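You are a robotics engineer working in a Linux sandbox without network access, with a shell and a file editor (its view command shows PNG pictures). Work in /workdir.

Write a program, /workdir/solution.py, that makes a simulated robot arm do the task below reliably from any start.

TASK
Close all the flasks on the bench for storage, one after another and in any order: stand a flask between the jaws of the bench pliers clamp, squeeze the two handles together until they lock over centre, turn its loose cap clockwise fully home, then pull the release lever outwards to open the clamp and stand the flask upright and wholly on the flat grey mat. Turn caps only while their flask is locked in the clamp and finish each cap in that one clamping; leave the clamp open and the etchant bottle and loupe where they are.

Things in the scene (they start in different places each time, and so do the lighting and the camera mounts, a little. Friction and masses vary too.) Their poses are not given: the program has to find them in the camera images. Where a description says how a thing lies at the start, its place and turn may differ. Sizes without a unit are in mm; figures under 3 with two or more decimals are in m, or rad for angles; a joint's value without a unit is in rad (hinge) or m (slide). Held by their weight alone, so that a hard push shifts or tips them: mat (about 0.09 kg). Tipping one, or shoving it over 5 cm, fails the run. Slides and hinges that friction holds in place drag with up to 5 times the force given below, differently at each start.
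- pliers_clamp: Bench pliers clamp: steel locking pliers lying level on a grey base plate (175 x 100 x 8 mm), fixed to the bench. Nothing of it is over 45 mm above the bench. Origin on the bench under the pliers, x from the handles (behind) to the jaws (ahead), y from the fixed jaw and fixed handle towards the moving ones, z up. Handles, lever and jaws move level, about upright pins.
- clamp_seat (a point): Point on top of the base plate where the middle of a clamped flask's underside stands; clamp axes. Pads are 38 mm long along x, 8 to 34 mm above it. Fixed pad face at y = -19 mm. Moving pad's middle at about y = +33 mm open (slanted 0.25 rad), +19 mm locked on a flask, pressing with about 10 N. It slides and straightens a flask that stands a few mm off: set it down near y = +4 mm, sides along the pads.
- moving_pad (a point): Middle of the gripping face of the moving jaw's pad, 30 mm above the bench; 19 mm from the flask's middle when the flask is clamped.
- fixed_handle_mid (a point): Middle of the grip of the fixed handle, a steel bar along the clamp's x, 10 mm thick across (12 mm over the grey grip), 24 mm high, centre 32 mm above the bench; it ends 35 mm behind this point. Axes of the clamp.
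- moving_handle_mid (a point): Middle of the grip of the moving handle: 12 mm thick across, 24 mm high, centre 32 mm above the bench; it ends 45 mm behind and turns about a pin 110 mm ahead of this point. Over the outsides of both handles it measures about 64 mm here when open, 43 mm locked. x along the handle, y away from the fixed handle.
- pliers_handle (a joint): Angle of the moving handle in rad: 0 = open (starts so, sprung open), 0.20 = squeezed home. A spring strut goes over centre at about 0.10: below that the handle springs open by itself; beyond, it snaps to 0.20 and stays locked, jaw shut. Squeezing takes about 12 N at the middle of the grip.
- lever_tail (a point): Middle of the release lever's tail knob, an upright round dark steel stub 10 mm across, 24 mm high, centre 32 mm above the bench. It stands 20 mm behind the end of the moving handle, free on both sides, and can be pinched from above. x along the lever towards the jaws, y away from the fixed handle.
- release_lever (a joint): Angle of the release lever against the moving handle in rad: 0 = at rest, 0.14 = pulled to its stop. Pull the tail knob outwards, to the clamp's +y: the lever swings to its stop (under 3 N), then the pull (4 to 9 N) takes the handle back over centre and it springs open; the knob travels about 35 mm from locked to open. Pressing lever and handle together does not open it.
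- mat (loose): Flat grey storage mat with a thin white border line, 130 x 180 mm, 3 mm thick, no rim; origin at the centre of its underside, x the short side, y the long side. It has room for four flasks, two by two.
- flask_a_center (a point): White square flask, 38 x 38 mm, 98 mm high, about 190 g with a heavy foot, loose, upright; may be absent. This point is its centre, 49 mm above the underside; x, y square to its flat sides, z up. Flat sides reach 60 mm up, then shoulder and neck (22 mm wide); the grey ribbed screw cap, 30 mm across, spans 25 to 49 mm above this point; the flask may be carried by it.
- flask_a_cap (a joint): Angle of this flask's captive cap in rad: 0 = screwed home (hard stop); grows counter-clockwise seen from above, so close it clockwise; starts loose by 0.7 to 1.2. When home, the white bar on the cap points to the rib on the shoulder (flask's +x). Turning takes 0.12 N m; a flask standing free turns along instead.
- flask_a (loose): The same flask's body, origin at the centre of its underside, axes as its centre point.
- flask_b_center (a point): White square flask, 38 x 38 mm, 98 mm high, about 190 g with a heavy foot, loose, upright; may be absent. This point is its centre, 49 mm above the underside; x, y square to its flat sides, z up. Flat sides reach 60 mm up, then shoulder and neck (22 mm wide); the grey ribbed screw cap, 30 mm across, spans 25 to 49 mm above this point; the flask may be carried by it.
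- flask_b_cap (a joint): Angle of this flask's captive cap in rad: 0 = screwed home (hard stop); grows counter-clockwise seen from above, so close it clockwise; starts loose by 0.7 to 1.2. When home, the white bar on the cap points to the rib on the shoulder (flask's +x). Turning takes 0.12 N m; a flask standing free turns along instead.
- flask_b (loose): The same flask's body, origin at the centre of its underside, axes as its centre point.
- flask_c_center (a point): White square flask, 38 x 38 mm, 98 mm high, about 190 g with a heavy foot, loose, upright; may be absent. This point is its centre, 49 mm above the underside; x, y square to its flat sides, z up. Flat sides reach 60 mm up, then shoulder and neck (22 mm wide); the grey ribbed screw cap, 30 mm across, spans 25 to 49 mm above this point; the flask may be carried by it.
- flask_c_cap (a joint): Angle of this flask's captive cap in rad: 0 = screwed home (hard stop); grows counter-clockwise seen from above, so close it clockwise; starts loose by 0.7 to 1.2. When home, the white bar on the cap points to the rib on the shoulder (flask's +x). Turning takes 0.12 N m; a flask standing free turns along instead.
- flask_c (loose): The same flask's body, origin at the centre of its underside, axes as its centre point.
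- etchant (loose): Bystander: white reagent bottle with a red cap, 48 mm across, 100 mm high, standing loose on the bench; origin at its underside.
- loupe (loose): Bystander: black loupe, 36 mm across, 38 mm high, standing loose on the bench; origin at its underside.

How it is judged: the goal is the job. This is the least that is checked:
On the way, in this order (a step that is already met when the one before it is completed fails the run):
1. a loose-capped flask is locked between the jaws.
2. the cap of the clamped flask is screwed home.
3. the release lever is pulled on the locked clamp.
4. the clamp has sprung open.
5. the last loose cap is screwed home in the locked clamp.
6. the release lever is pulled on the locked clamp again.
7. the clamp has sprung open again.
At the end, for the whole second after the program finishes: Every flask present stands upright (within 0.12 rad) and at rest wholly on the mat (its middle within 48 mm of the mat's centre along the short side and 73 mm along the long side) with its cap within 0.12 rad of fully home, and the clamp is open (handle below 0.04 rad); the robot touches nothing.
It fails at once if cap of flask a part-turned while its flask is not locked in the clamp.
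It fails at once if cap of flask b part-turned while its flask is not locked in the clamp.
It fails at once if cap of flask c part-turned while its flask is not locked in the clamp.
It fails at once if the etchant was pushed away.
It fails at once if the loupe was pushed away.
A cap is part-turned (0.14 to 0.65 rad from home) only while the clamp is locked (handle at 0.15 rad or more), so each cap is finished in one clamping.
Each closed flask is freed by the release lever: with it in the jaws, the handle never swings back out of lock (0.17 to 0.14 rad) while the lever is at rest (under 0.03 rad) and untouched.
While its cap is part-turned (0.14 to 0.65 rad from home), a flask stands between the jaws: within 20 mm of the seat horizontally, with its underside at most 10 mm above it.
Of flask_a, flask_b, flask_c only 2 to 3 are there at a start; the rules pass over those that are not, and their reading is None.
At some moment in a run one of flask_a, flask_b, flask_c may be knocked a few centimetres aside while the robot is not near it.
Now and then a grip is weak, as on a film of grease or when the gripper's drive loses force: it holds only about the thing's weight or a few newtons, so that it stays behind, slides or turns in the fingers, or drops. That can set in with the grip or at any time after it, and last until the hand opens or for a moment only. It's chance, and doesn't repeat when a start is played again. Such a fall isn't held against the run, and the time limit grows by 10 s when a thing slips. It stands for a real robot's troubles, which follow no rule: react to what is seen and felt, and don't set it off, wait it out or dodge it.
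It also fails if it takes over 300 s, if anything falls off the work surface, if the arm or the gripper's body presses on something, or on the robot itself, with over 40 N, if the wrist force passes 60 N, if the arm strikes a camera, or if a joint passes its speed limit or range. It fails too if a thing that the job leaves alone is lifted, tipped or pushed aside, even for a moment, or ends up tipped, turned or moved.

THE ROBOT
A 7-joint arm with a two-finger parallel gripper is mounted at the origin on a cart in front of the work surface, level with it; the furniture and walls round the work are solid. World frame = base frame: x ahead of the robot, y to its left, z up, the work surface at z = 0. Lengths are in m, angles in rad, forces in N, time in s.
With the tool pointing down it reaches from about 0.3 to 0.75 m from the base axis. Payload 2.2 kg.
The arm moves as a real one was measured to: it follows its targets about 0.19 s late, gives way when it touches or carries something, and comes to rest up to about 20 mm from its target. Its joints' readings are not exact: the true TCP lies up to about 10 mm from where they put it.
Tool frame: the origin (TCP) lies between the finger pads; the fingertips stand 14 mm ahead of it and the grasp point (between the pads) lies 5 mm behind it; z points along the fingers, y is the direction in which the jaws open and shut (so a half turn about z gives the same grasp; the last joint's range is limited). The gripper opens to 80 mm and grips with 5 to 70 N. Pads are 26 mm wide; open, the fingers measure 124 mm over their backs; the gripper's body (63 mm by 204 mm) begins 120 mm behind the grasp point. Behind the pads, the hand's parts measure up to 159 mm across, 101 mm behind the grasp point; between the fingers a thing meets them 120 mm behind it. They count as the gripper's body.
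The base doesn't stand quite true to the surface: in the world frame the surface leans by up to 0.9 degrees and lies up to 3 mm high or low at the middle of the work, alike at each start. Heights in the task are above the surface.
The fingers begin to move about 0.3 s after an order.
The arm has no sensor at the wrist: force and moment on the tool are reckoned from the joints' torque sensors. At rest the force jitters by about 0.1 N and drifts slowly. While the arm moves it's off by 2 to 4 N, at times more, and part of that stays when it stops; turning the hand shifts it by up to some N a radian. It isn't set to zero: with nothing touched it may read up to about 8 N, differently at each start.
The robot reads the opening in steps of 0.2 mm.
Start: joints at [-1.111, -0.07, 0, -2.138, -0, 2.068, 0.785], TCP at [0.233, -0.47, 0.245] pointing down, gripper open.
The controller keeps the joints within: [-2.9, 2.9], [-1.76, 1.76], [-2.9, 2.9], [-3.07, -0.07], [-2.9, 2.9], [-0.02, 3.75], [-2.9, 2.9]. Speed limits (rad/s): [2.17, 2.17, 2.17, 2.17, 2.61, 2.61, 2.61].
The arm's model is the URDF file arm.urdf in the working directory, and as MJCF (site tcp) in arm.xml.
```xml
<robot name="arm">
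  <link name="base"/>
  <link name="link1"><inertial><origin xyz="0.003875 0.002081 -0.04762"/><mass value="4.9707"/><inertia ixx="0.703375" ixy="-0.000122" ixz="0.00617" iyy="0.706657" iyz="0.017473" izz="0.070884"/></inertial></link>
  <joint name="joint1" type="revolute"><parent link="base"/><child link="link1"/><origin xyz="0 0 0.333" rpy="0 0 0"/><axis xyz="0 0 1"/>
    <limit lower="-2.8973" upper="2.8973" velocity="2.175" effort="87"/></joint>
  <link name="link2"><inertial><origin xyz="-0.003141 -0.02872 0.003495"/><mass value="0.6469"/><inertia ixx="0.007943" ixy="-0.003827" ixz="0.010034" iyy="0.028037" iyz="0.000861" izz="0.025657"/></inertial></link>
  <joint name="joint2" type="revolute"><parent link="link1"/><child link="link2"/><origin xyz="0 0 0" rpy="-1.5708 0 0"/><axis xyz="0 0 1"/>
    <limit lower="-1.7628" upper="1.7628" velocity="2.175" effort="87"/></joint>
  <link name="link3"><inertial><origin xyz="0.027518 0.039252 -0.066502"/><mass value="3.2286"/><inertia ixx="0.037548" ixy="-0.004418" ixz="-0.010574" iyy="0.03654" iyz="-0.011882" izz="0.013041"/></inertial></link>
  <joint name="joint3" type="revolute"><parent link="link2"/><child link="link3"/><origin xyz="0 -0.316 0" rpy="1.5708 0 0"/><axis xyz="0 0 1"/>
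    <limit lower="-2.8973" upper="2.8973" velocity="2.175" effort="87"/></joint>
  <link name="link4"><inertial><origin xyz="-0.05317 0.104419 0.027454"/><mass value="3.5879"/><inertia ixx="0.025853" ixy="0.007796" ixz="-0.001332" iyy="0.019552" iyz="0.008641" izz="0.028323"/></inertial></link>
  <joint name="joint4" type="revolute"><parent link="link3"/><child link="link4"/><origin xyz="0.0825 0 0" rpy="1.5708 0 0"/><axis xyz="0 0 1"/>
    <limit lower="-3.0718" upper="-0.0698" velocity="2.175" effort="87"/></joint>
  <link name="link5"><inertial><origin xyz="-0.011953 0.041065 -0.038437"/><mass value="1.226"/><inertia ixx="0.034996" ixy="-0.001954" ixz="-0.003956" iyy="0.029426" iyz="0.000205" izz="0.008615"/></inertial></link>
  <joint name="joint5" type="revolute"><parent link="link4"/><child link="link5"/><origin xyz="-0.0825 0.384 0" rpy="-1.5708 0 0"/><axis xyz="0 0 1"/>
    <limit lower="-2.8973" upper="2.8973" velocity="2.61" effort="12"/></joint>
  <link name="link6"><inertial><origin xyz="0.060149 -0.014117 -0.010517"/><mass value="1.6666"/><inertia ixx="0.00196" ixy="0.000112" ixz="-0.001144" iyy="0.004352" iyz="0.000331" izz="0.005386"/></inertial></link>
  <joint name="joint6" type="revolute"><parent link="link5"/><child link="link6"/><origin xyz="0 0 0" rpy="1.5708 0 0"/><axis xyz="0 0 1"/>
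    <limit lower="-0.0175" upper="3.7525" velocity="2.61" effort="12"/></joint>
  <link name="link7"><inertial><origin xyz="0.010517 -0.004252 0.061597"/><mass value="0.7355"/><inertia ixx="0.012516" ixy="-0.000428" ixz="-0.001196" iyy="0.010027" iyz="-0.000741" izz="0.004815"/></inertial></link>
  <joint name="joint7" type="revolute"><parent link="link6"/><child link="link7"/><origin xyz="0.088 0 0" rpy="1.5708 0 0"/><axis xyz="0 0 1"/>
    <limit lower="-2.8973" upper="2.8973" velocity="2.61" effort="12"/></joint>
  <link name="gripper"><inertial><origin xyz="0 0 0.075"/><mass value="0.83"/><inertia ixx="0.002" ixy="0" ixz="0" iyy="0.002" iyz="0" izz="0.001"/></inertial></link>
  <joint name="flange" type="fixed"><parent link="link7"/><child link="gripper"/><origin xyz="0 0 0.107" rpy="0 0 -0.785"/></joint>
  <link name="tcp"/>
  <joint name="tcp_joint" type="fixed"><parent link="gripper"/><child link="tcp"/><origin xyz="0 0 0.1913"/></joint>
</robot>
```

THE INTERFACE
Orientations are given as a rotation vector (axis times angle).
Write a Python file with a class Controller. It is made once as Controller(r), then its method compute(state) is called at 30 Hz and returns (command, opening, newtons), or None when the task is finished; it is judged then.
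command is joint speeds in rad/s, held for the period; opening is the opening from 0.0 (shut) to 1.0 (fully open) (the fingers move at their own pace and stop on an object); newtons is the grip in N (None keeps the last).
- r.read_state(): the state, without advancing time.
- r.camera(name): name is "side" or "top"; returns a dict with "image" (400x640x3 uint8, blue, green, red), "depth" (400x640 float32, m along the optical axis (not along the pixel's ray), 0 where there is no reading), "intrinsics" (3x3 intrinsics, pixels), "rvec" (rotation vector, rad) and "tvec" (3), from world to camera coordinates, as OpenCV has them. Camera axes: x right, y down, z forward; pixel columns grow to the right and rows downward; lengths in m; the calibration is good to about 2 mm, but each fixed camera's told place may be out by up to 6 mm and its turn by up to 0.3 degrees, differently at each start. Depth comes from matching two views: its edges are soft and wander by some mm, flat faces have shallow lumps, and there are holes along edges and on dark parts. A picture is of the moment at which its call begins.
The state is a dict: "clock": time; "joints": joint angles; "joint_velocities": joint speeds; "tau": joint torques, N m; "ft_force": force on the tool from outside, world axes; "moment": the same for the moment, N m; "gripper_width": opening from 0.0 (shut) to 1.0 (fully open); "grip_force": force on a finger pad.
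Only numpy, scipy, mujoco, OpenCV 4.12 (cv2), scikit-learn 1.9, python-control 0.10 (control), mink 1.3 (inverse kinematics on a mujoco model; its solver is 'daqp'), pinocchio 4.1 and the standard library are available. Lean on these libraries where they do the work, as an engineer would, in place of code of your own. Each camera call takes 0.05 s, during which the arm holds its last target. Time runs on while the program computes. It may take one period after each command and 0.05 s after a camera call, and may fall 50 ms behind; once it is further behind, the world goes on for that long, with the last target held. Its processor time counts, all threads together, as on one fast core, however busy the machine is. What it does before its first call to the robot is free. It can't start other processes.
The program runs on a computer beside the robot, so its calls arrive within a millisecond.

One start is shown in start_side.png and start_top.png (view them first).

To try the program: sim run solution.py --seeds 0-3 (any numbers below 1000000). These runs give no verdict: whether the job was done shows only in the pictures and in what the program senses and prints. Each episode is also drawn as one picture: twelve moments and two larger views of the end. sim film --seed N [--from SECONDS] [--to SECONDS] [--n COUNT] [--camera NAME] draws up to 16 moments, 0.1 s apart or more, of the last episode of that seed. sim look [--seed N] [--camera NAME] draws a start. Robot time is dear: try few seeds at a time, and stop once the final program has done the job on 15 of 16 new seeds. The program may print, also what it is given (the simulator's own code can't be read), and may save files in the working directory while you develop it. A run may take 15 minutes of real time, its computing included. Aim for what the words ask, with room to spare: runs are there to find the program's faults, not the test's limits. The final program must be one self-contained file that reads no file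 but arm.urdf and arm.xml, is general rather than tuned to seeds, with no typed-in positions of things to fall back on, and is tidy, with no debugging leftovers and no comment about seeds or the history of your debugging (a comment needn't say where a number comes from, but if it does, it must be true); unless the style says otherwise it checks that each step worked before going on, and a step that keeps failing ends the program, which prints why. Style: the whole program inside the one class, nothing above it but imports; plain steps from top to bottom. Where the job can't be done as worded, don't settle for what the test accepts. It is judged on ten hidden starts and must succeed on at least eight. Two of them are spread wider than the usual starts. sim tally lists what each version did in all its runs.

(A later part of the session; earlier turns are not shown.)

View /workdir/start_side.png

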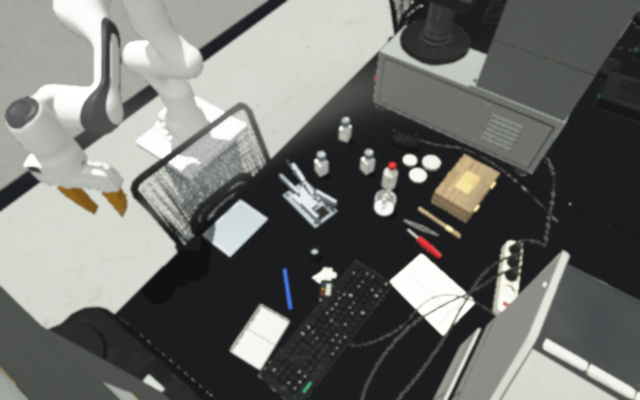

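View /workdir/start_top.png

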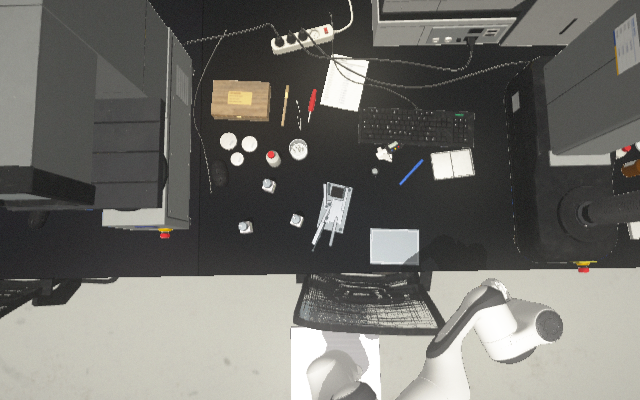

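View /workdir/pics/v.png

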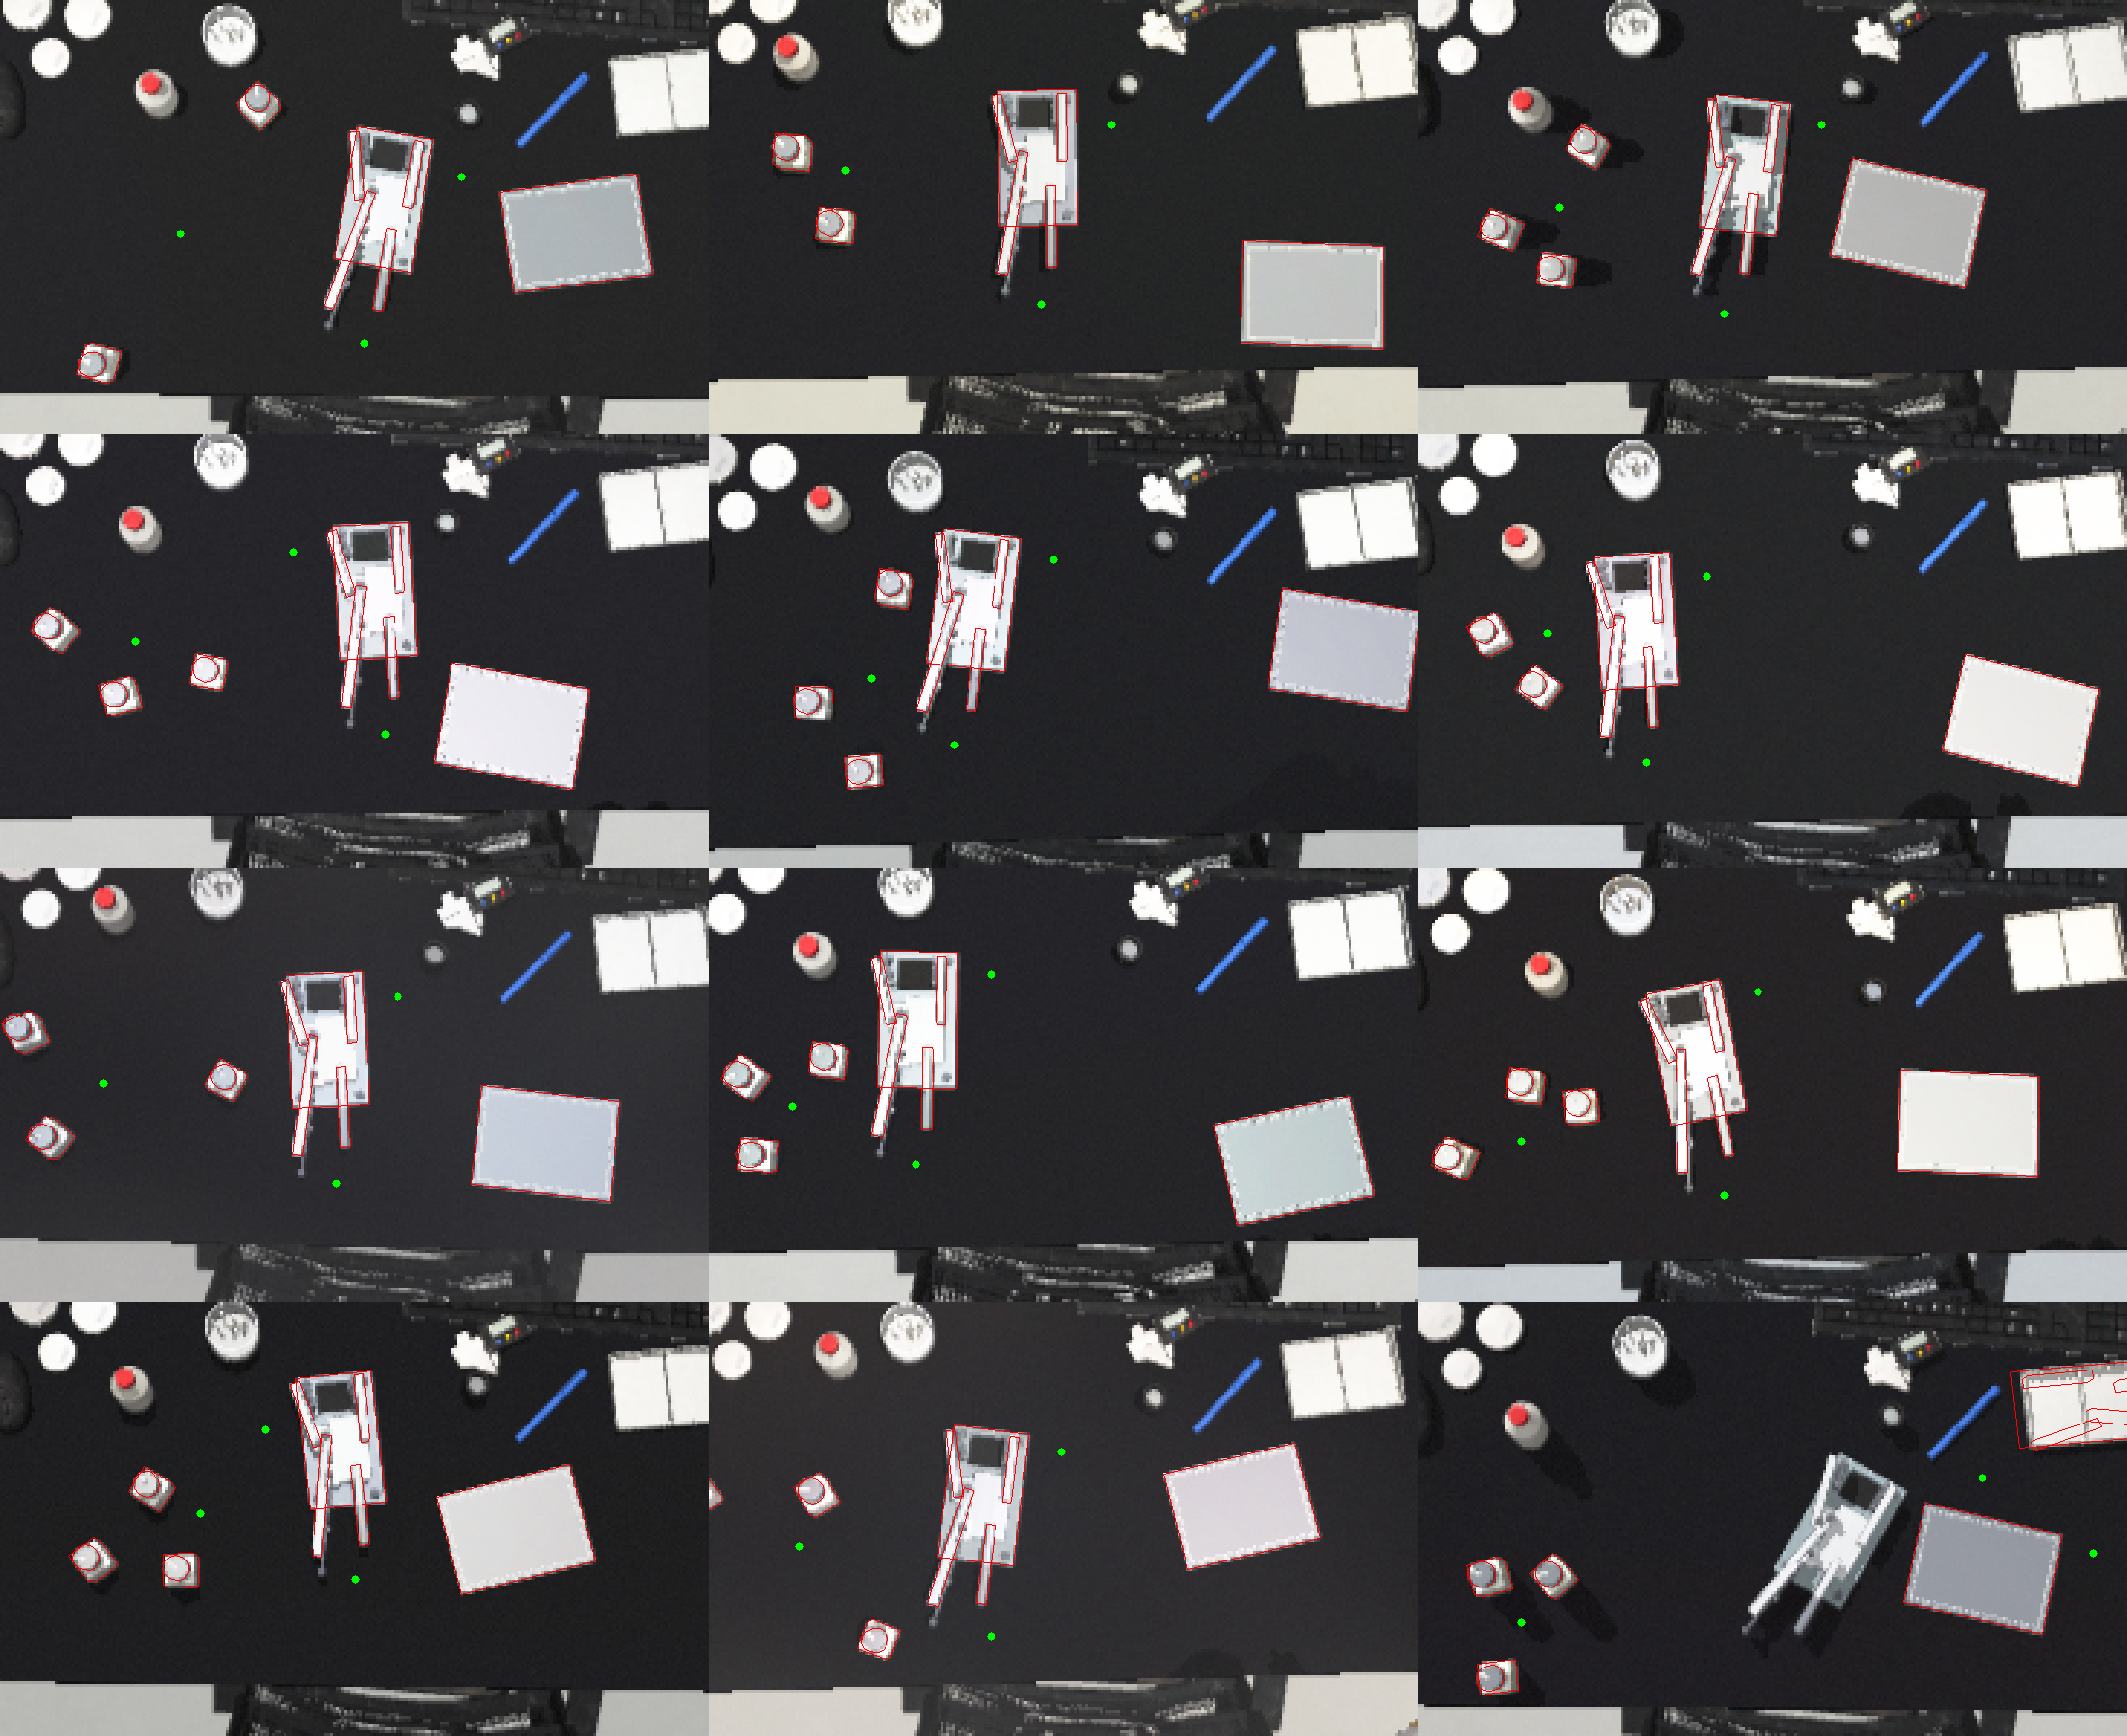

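```bash
cd /workdir; python3 - <<'E'
s=open('solution.py').read()
a=s.index("            body = np.zeros((2 * half");b=s.index("            if score.max() > best")
s=s[:a]+'''            parts = np.zeros((len(shape), 2 * half + 1, 2 * half + 1), np.float32)
            for mask, part in zip(parts, shape):
                cells = np.int32(np.round(part[:, :2] @ self.turn(yaw).T / self.CELL + half))
                cv2.fillConvexPoly(mask, cv2.convexHull(cells[:, ::-1].copy()), 1)
            rim = cv2.dilate(parts.max(0), np.ones((7, 7))) - parts.max(0)
            around, *within = (cv2.matchTemplate(picture, mask / mask.sum(), cv2.TM_CCORR) for mask in (rim, *parts))
            score = np.min(within, 0) - around
'''+s[b:]
s=s.replace('''np.minimum(grey, 120 if name == "top" else 255), 90)''','''np.minimum(grey, 90 if name == "top" else 150), 70)''')
s=s.replace('''        spots = self.grid[(self.room > 0.045) & (np.abs(np.linalg.norm(self.grid, axis=-1) - 0.54) < 0.17)]
''','''        spots = self.grid[(self.room > 0.055) & (np.abs(np.linalg.norm(self.grid, axis=-1) - 0.54) < 0.17)]
        spots = spots[cdist(spots, self.raised[self.raised[:, 2] > 0.06, :2]).min(1, initial=1) > 0.075]
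''').replace("from scipy.spatial.transform","from scipy.spatial.distance import cdist\nfrom scipy.spatial.transform")
s=s.replace("        if best < 0.5:","        print(name,best)\n        if best < 0.5:")
open('solution.py','w').write(s)
E
OMP_NUM_THREADS=1 python3 dev/off.py | cut -c1-110; sed -i '/print(name,best)/d' solution.py
cat > dev/tail.py <<'E'

import pickle
Base=Controller
class Controller(Base):
    def __init__(s,r):
        s.log=[];s.pics=[];s.ev=[];s.rr=r
        class R:
            def camera(_,n):
                c=r.camera(n);s.pics.append((s.state['clock'],n,c));return c
        super().__init__(R())
    def compute(s,st):
        try: out=super().compute(st)
        except Exception:
            import traceback;print(traceback.format_exc());out=None
        if not hasattr(s,'f'):
            k=int(abs(s.pics[0][2]['tvec'][0])*1e7)%100000;print('log',k);s.f=open(f'data/r{k}.pkl','wb')
        pickle.dump((dict(st,cmd=s.target,goal=s.goal.copy(),hand=s.hand(),gap=s.gap,clamp=getattr(s,'clamp',0)),s.pics),s.f);s.f.flush();s.pics=[]
        return out
    def find_fingers(s,h):
        p=super().find_fingers(h);print('cal',h.round(3),None if p is None else ((h[:2]-p)*1e3).round(1),round((s.hand()[2]-h[2])*1e3,1));return p
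    def let_go(s,g):
        h=s.hand();l=(h[:2]-s.clamp[:2])@s.turn(s.clamp[2])
        if VERB:s.say(f"   letgo at {(l*1e3).round(1)} z {h[2]*1e3:.1f} w {s.width()*1e3:.1f} F {s.state['grip_force']:.1f} {s.state['ft_force'].round(1)}")
        yield from super().let_go(g)
E
cat > dev/go.sh <<'E'
cd /workdir; (cat solution.py; echo "VERB=${VERB:-1}"; cat dev/tail.py $2) > dev/logged.py; sim run dev/logged.py --seeds $1
E
time bash dev/go.sh 1
```

```text
clamp 0.73108435
mat 0.920107
0 1.1 [ 0.595 -0.081 -0.172] [ 0.552 -0.329  0.135] [ 0.   0.  -2.8] [ 1.1 -0.1  2.5] [-1.9 -1.  34.8] [-31.4 
clamp 0.72489876
mat 0.91954774
1 0.9 [ 0.613 -0.025 -0.007] [ 0.431 -0.373 -0.058] [ -0.   0. -11.] [-1.5 -3.6  1.6] [ 0.1  2.  -2.5] [-0.8  
clamp 0.7464458
mat 0.92772114
2 1.0 [ 0.623 -0.019 -0.144] [ 0.541 -0.23  -0.267] [-0.  -0.  -0.7] [1.9 0.3 2.4] [ -1.6  -3.2 -55.7] [-0.9 -
clamp 0.78981435
mat 0.91144437
3 1.1 [ 0.629 -0.083  0.046] [ 0.45  -0.258 -0.203] [ -0.   -0.  -14.4] [-0.1 -0.8 -2.8] [ 0.2 -1.6 -3.3] [ -0
clamp 0.7277977
mat 0.924939
4 1.0 [ 0.643  0.051 -0.151] [ 0.563 -0.426 -0.199] [ 0.  -0.  -1.6] [ 3.8 -0.8  5.4] [-3.  -0.9 20. ] [-2.7 -
clamp 0.7641532
mat 0.9321102
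5 0.9 [0.604 0.12  0.055] [ 0.463 -0.38  -0.277] [ -0.    0.  -10.2] [ 2.8 -3.4  5.3] [ -2.2  -1.5 -96.9] [-2.
clamp 0.7553798
mat 0.90636283
6 1.0 [ 0.61  -0.031  0.075] [ 0.481 -0.318 -0.099] [ -0.   -0.  -17.5] [-1.1  0.1 -5.6] [ 0.8 -3.9 53.9] [ -0
clamp 0.7583658
mat 0.9220397
7 0.8 [ 0.636  0.109 -0.021] [ 0.449 -0.371  0.197] [ -0.    0.  -16.3] [-0.2  0.4 -2.6] [ -1.1  -1.  -12.2] [
clamp 0.78446436
mat 0.914562
8 0.9 [0.608 0.034 0.175] [ 0.506 -0.317 -0.075] [ -0.    0.  -11.4] [ 0.6 -3.1 -4.4] [-2.1 -1.5 -2.7] [-2.  -
clamp 0.73536205
mat 0.9269436
9 1.1 [ 0.668 -0.022  0.114] [ 0.553 -0.251  0.249] [-0.   0.  -5.7] [ 2.1 -2.6  7.6] [  -2.2   -2.1 -134.9] [
clamp 0.727179
mat 0.9252405
10 0.8 [ 0.586  0.03  -0.149] [ 0.563 -0.31   0.203] [-0.  -0.  -4.2] [ 1.9 -0.2  4.1] [-1.7 -3.  44.1] [-1.1 
clamp 0.76117975
mat 0.9144035
11 0.7 [ 0.56  -0.14  -0.506] [ 0.512 -0.324 -0.221] [-0.  -0.   6.1] [ 0.5 -1.3  3.9] [ -2.   -0.7 -71.3] [-1
seed 1: ran (72.83 s, 0.35 s of it while the program computed)
  peaks (forces smoothed over 0.04 s; joint_speed as a share of its limit): {'wrist_N': 15.19, 'joint_speed': 0.58}
  printed:
       0.0 s  found the clamp, the mat and 2 flasks
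    log 55721
    cal [ 0.539  0.324  0.06  -1.049] [ 8.6 -9.4] -0.5
    cal [ 0.639 -0.132  0.06  -0.825] [  5.1 -13.5] 1.9
    cal [ 0.415 -0.032  0.06  -0.712] [  6.3 -10.2] 0.9
      42.4 s     letgo at [58.7  4.8] z 50.6 w 35.3 F 30.0 [0.3 2.1 2.3]
      49.7 s     letgo at [-105.7   -0.7] z 25.2 w 38.8 F 35.0 [ 5.7 -2.1 -5.4]
      50.6 s  the handles did not lock (39 mm across)
      56.7 s     letgo at [-105.7   -0.7] z 25.1 w 38.8 F 35.0 [ 5.   1.1 -4.4]
      57.5 s  the handles did not lock (39 mm across)
      63.7 s     letgo at [-105.6   -0.8] z 25.1 w 38.8 F 35.0 [ 6.3 -0.8 -4.6]
      64.5 s  the handles did not lock (39 mm across)
      70.7 s     letgo at [-105.7   -0.8] z 25.0 w 38.8 F 35.0 [ 2.4  1.7 -2.9]
      71.5 s  the handles did not lock (39 mm across)
    Stopped: the clamp does not lock
seed 1 drawn, picture: /workdir/pics/film_14_1.png
1 run

real	2m4.056s
user	0m0.036s
sys	0m0.006s
```

View /workdir/pics/film_14_1.png

```bash
cd /workdir; cat > dev/lg.py <<'E'
from v import *
def load(k):
    f=open(f'data/r{k}.pkl','rb');L=[];P=[]
    while 1:
        try:l,p=pickle.load(f)
        except Exception:break
        L.append(l);P+=p
    return L,P
if __name__=='__main__':
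    L,P=load(sys.argv[1]);a,b=map(float,sys.argv[2:4]);L=[l for l in L if a<=l['clock']<=b]
    g=lambda k:np.array([l[k] for l in L]);t=g('clock')
    fig,ax=plt.subplots(5,1,figsize=(22,15),sharex=True)
    ax[0].plot(t,g('hand')[:,2],t,g('goal')[:,2]);ax[1].plot(t[6:],(g('hand')[6:]-g('goal')[:-6])[:,:3]*1e3);ax[1].set_ylim(-12,12)
    ax[2].plot(t,g('ft_force'));ax[3].plot(t,g('gripper_width')*80,t,g('gap')*1e3,t,g('grip_force'));ax[4].plot(t,g('hand')[:,[0,1,3]])
    for x in ax:x.grid()
    plt.tight_layout();plt.savefig('pics/v.png',dpi=80)
E
python3 dev/lg.py 55721 0 52
```

View /workdir/pics/v.png

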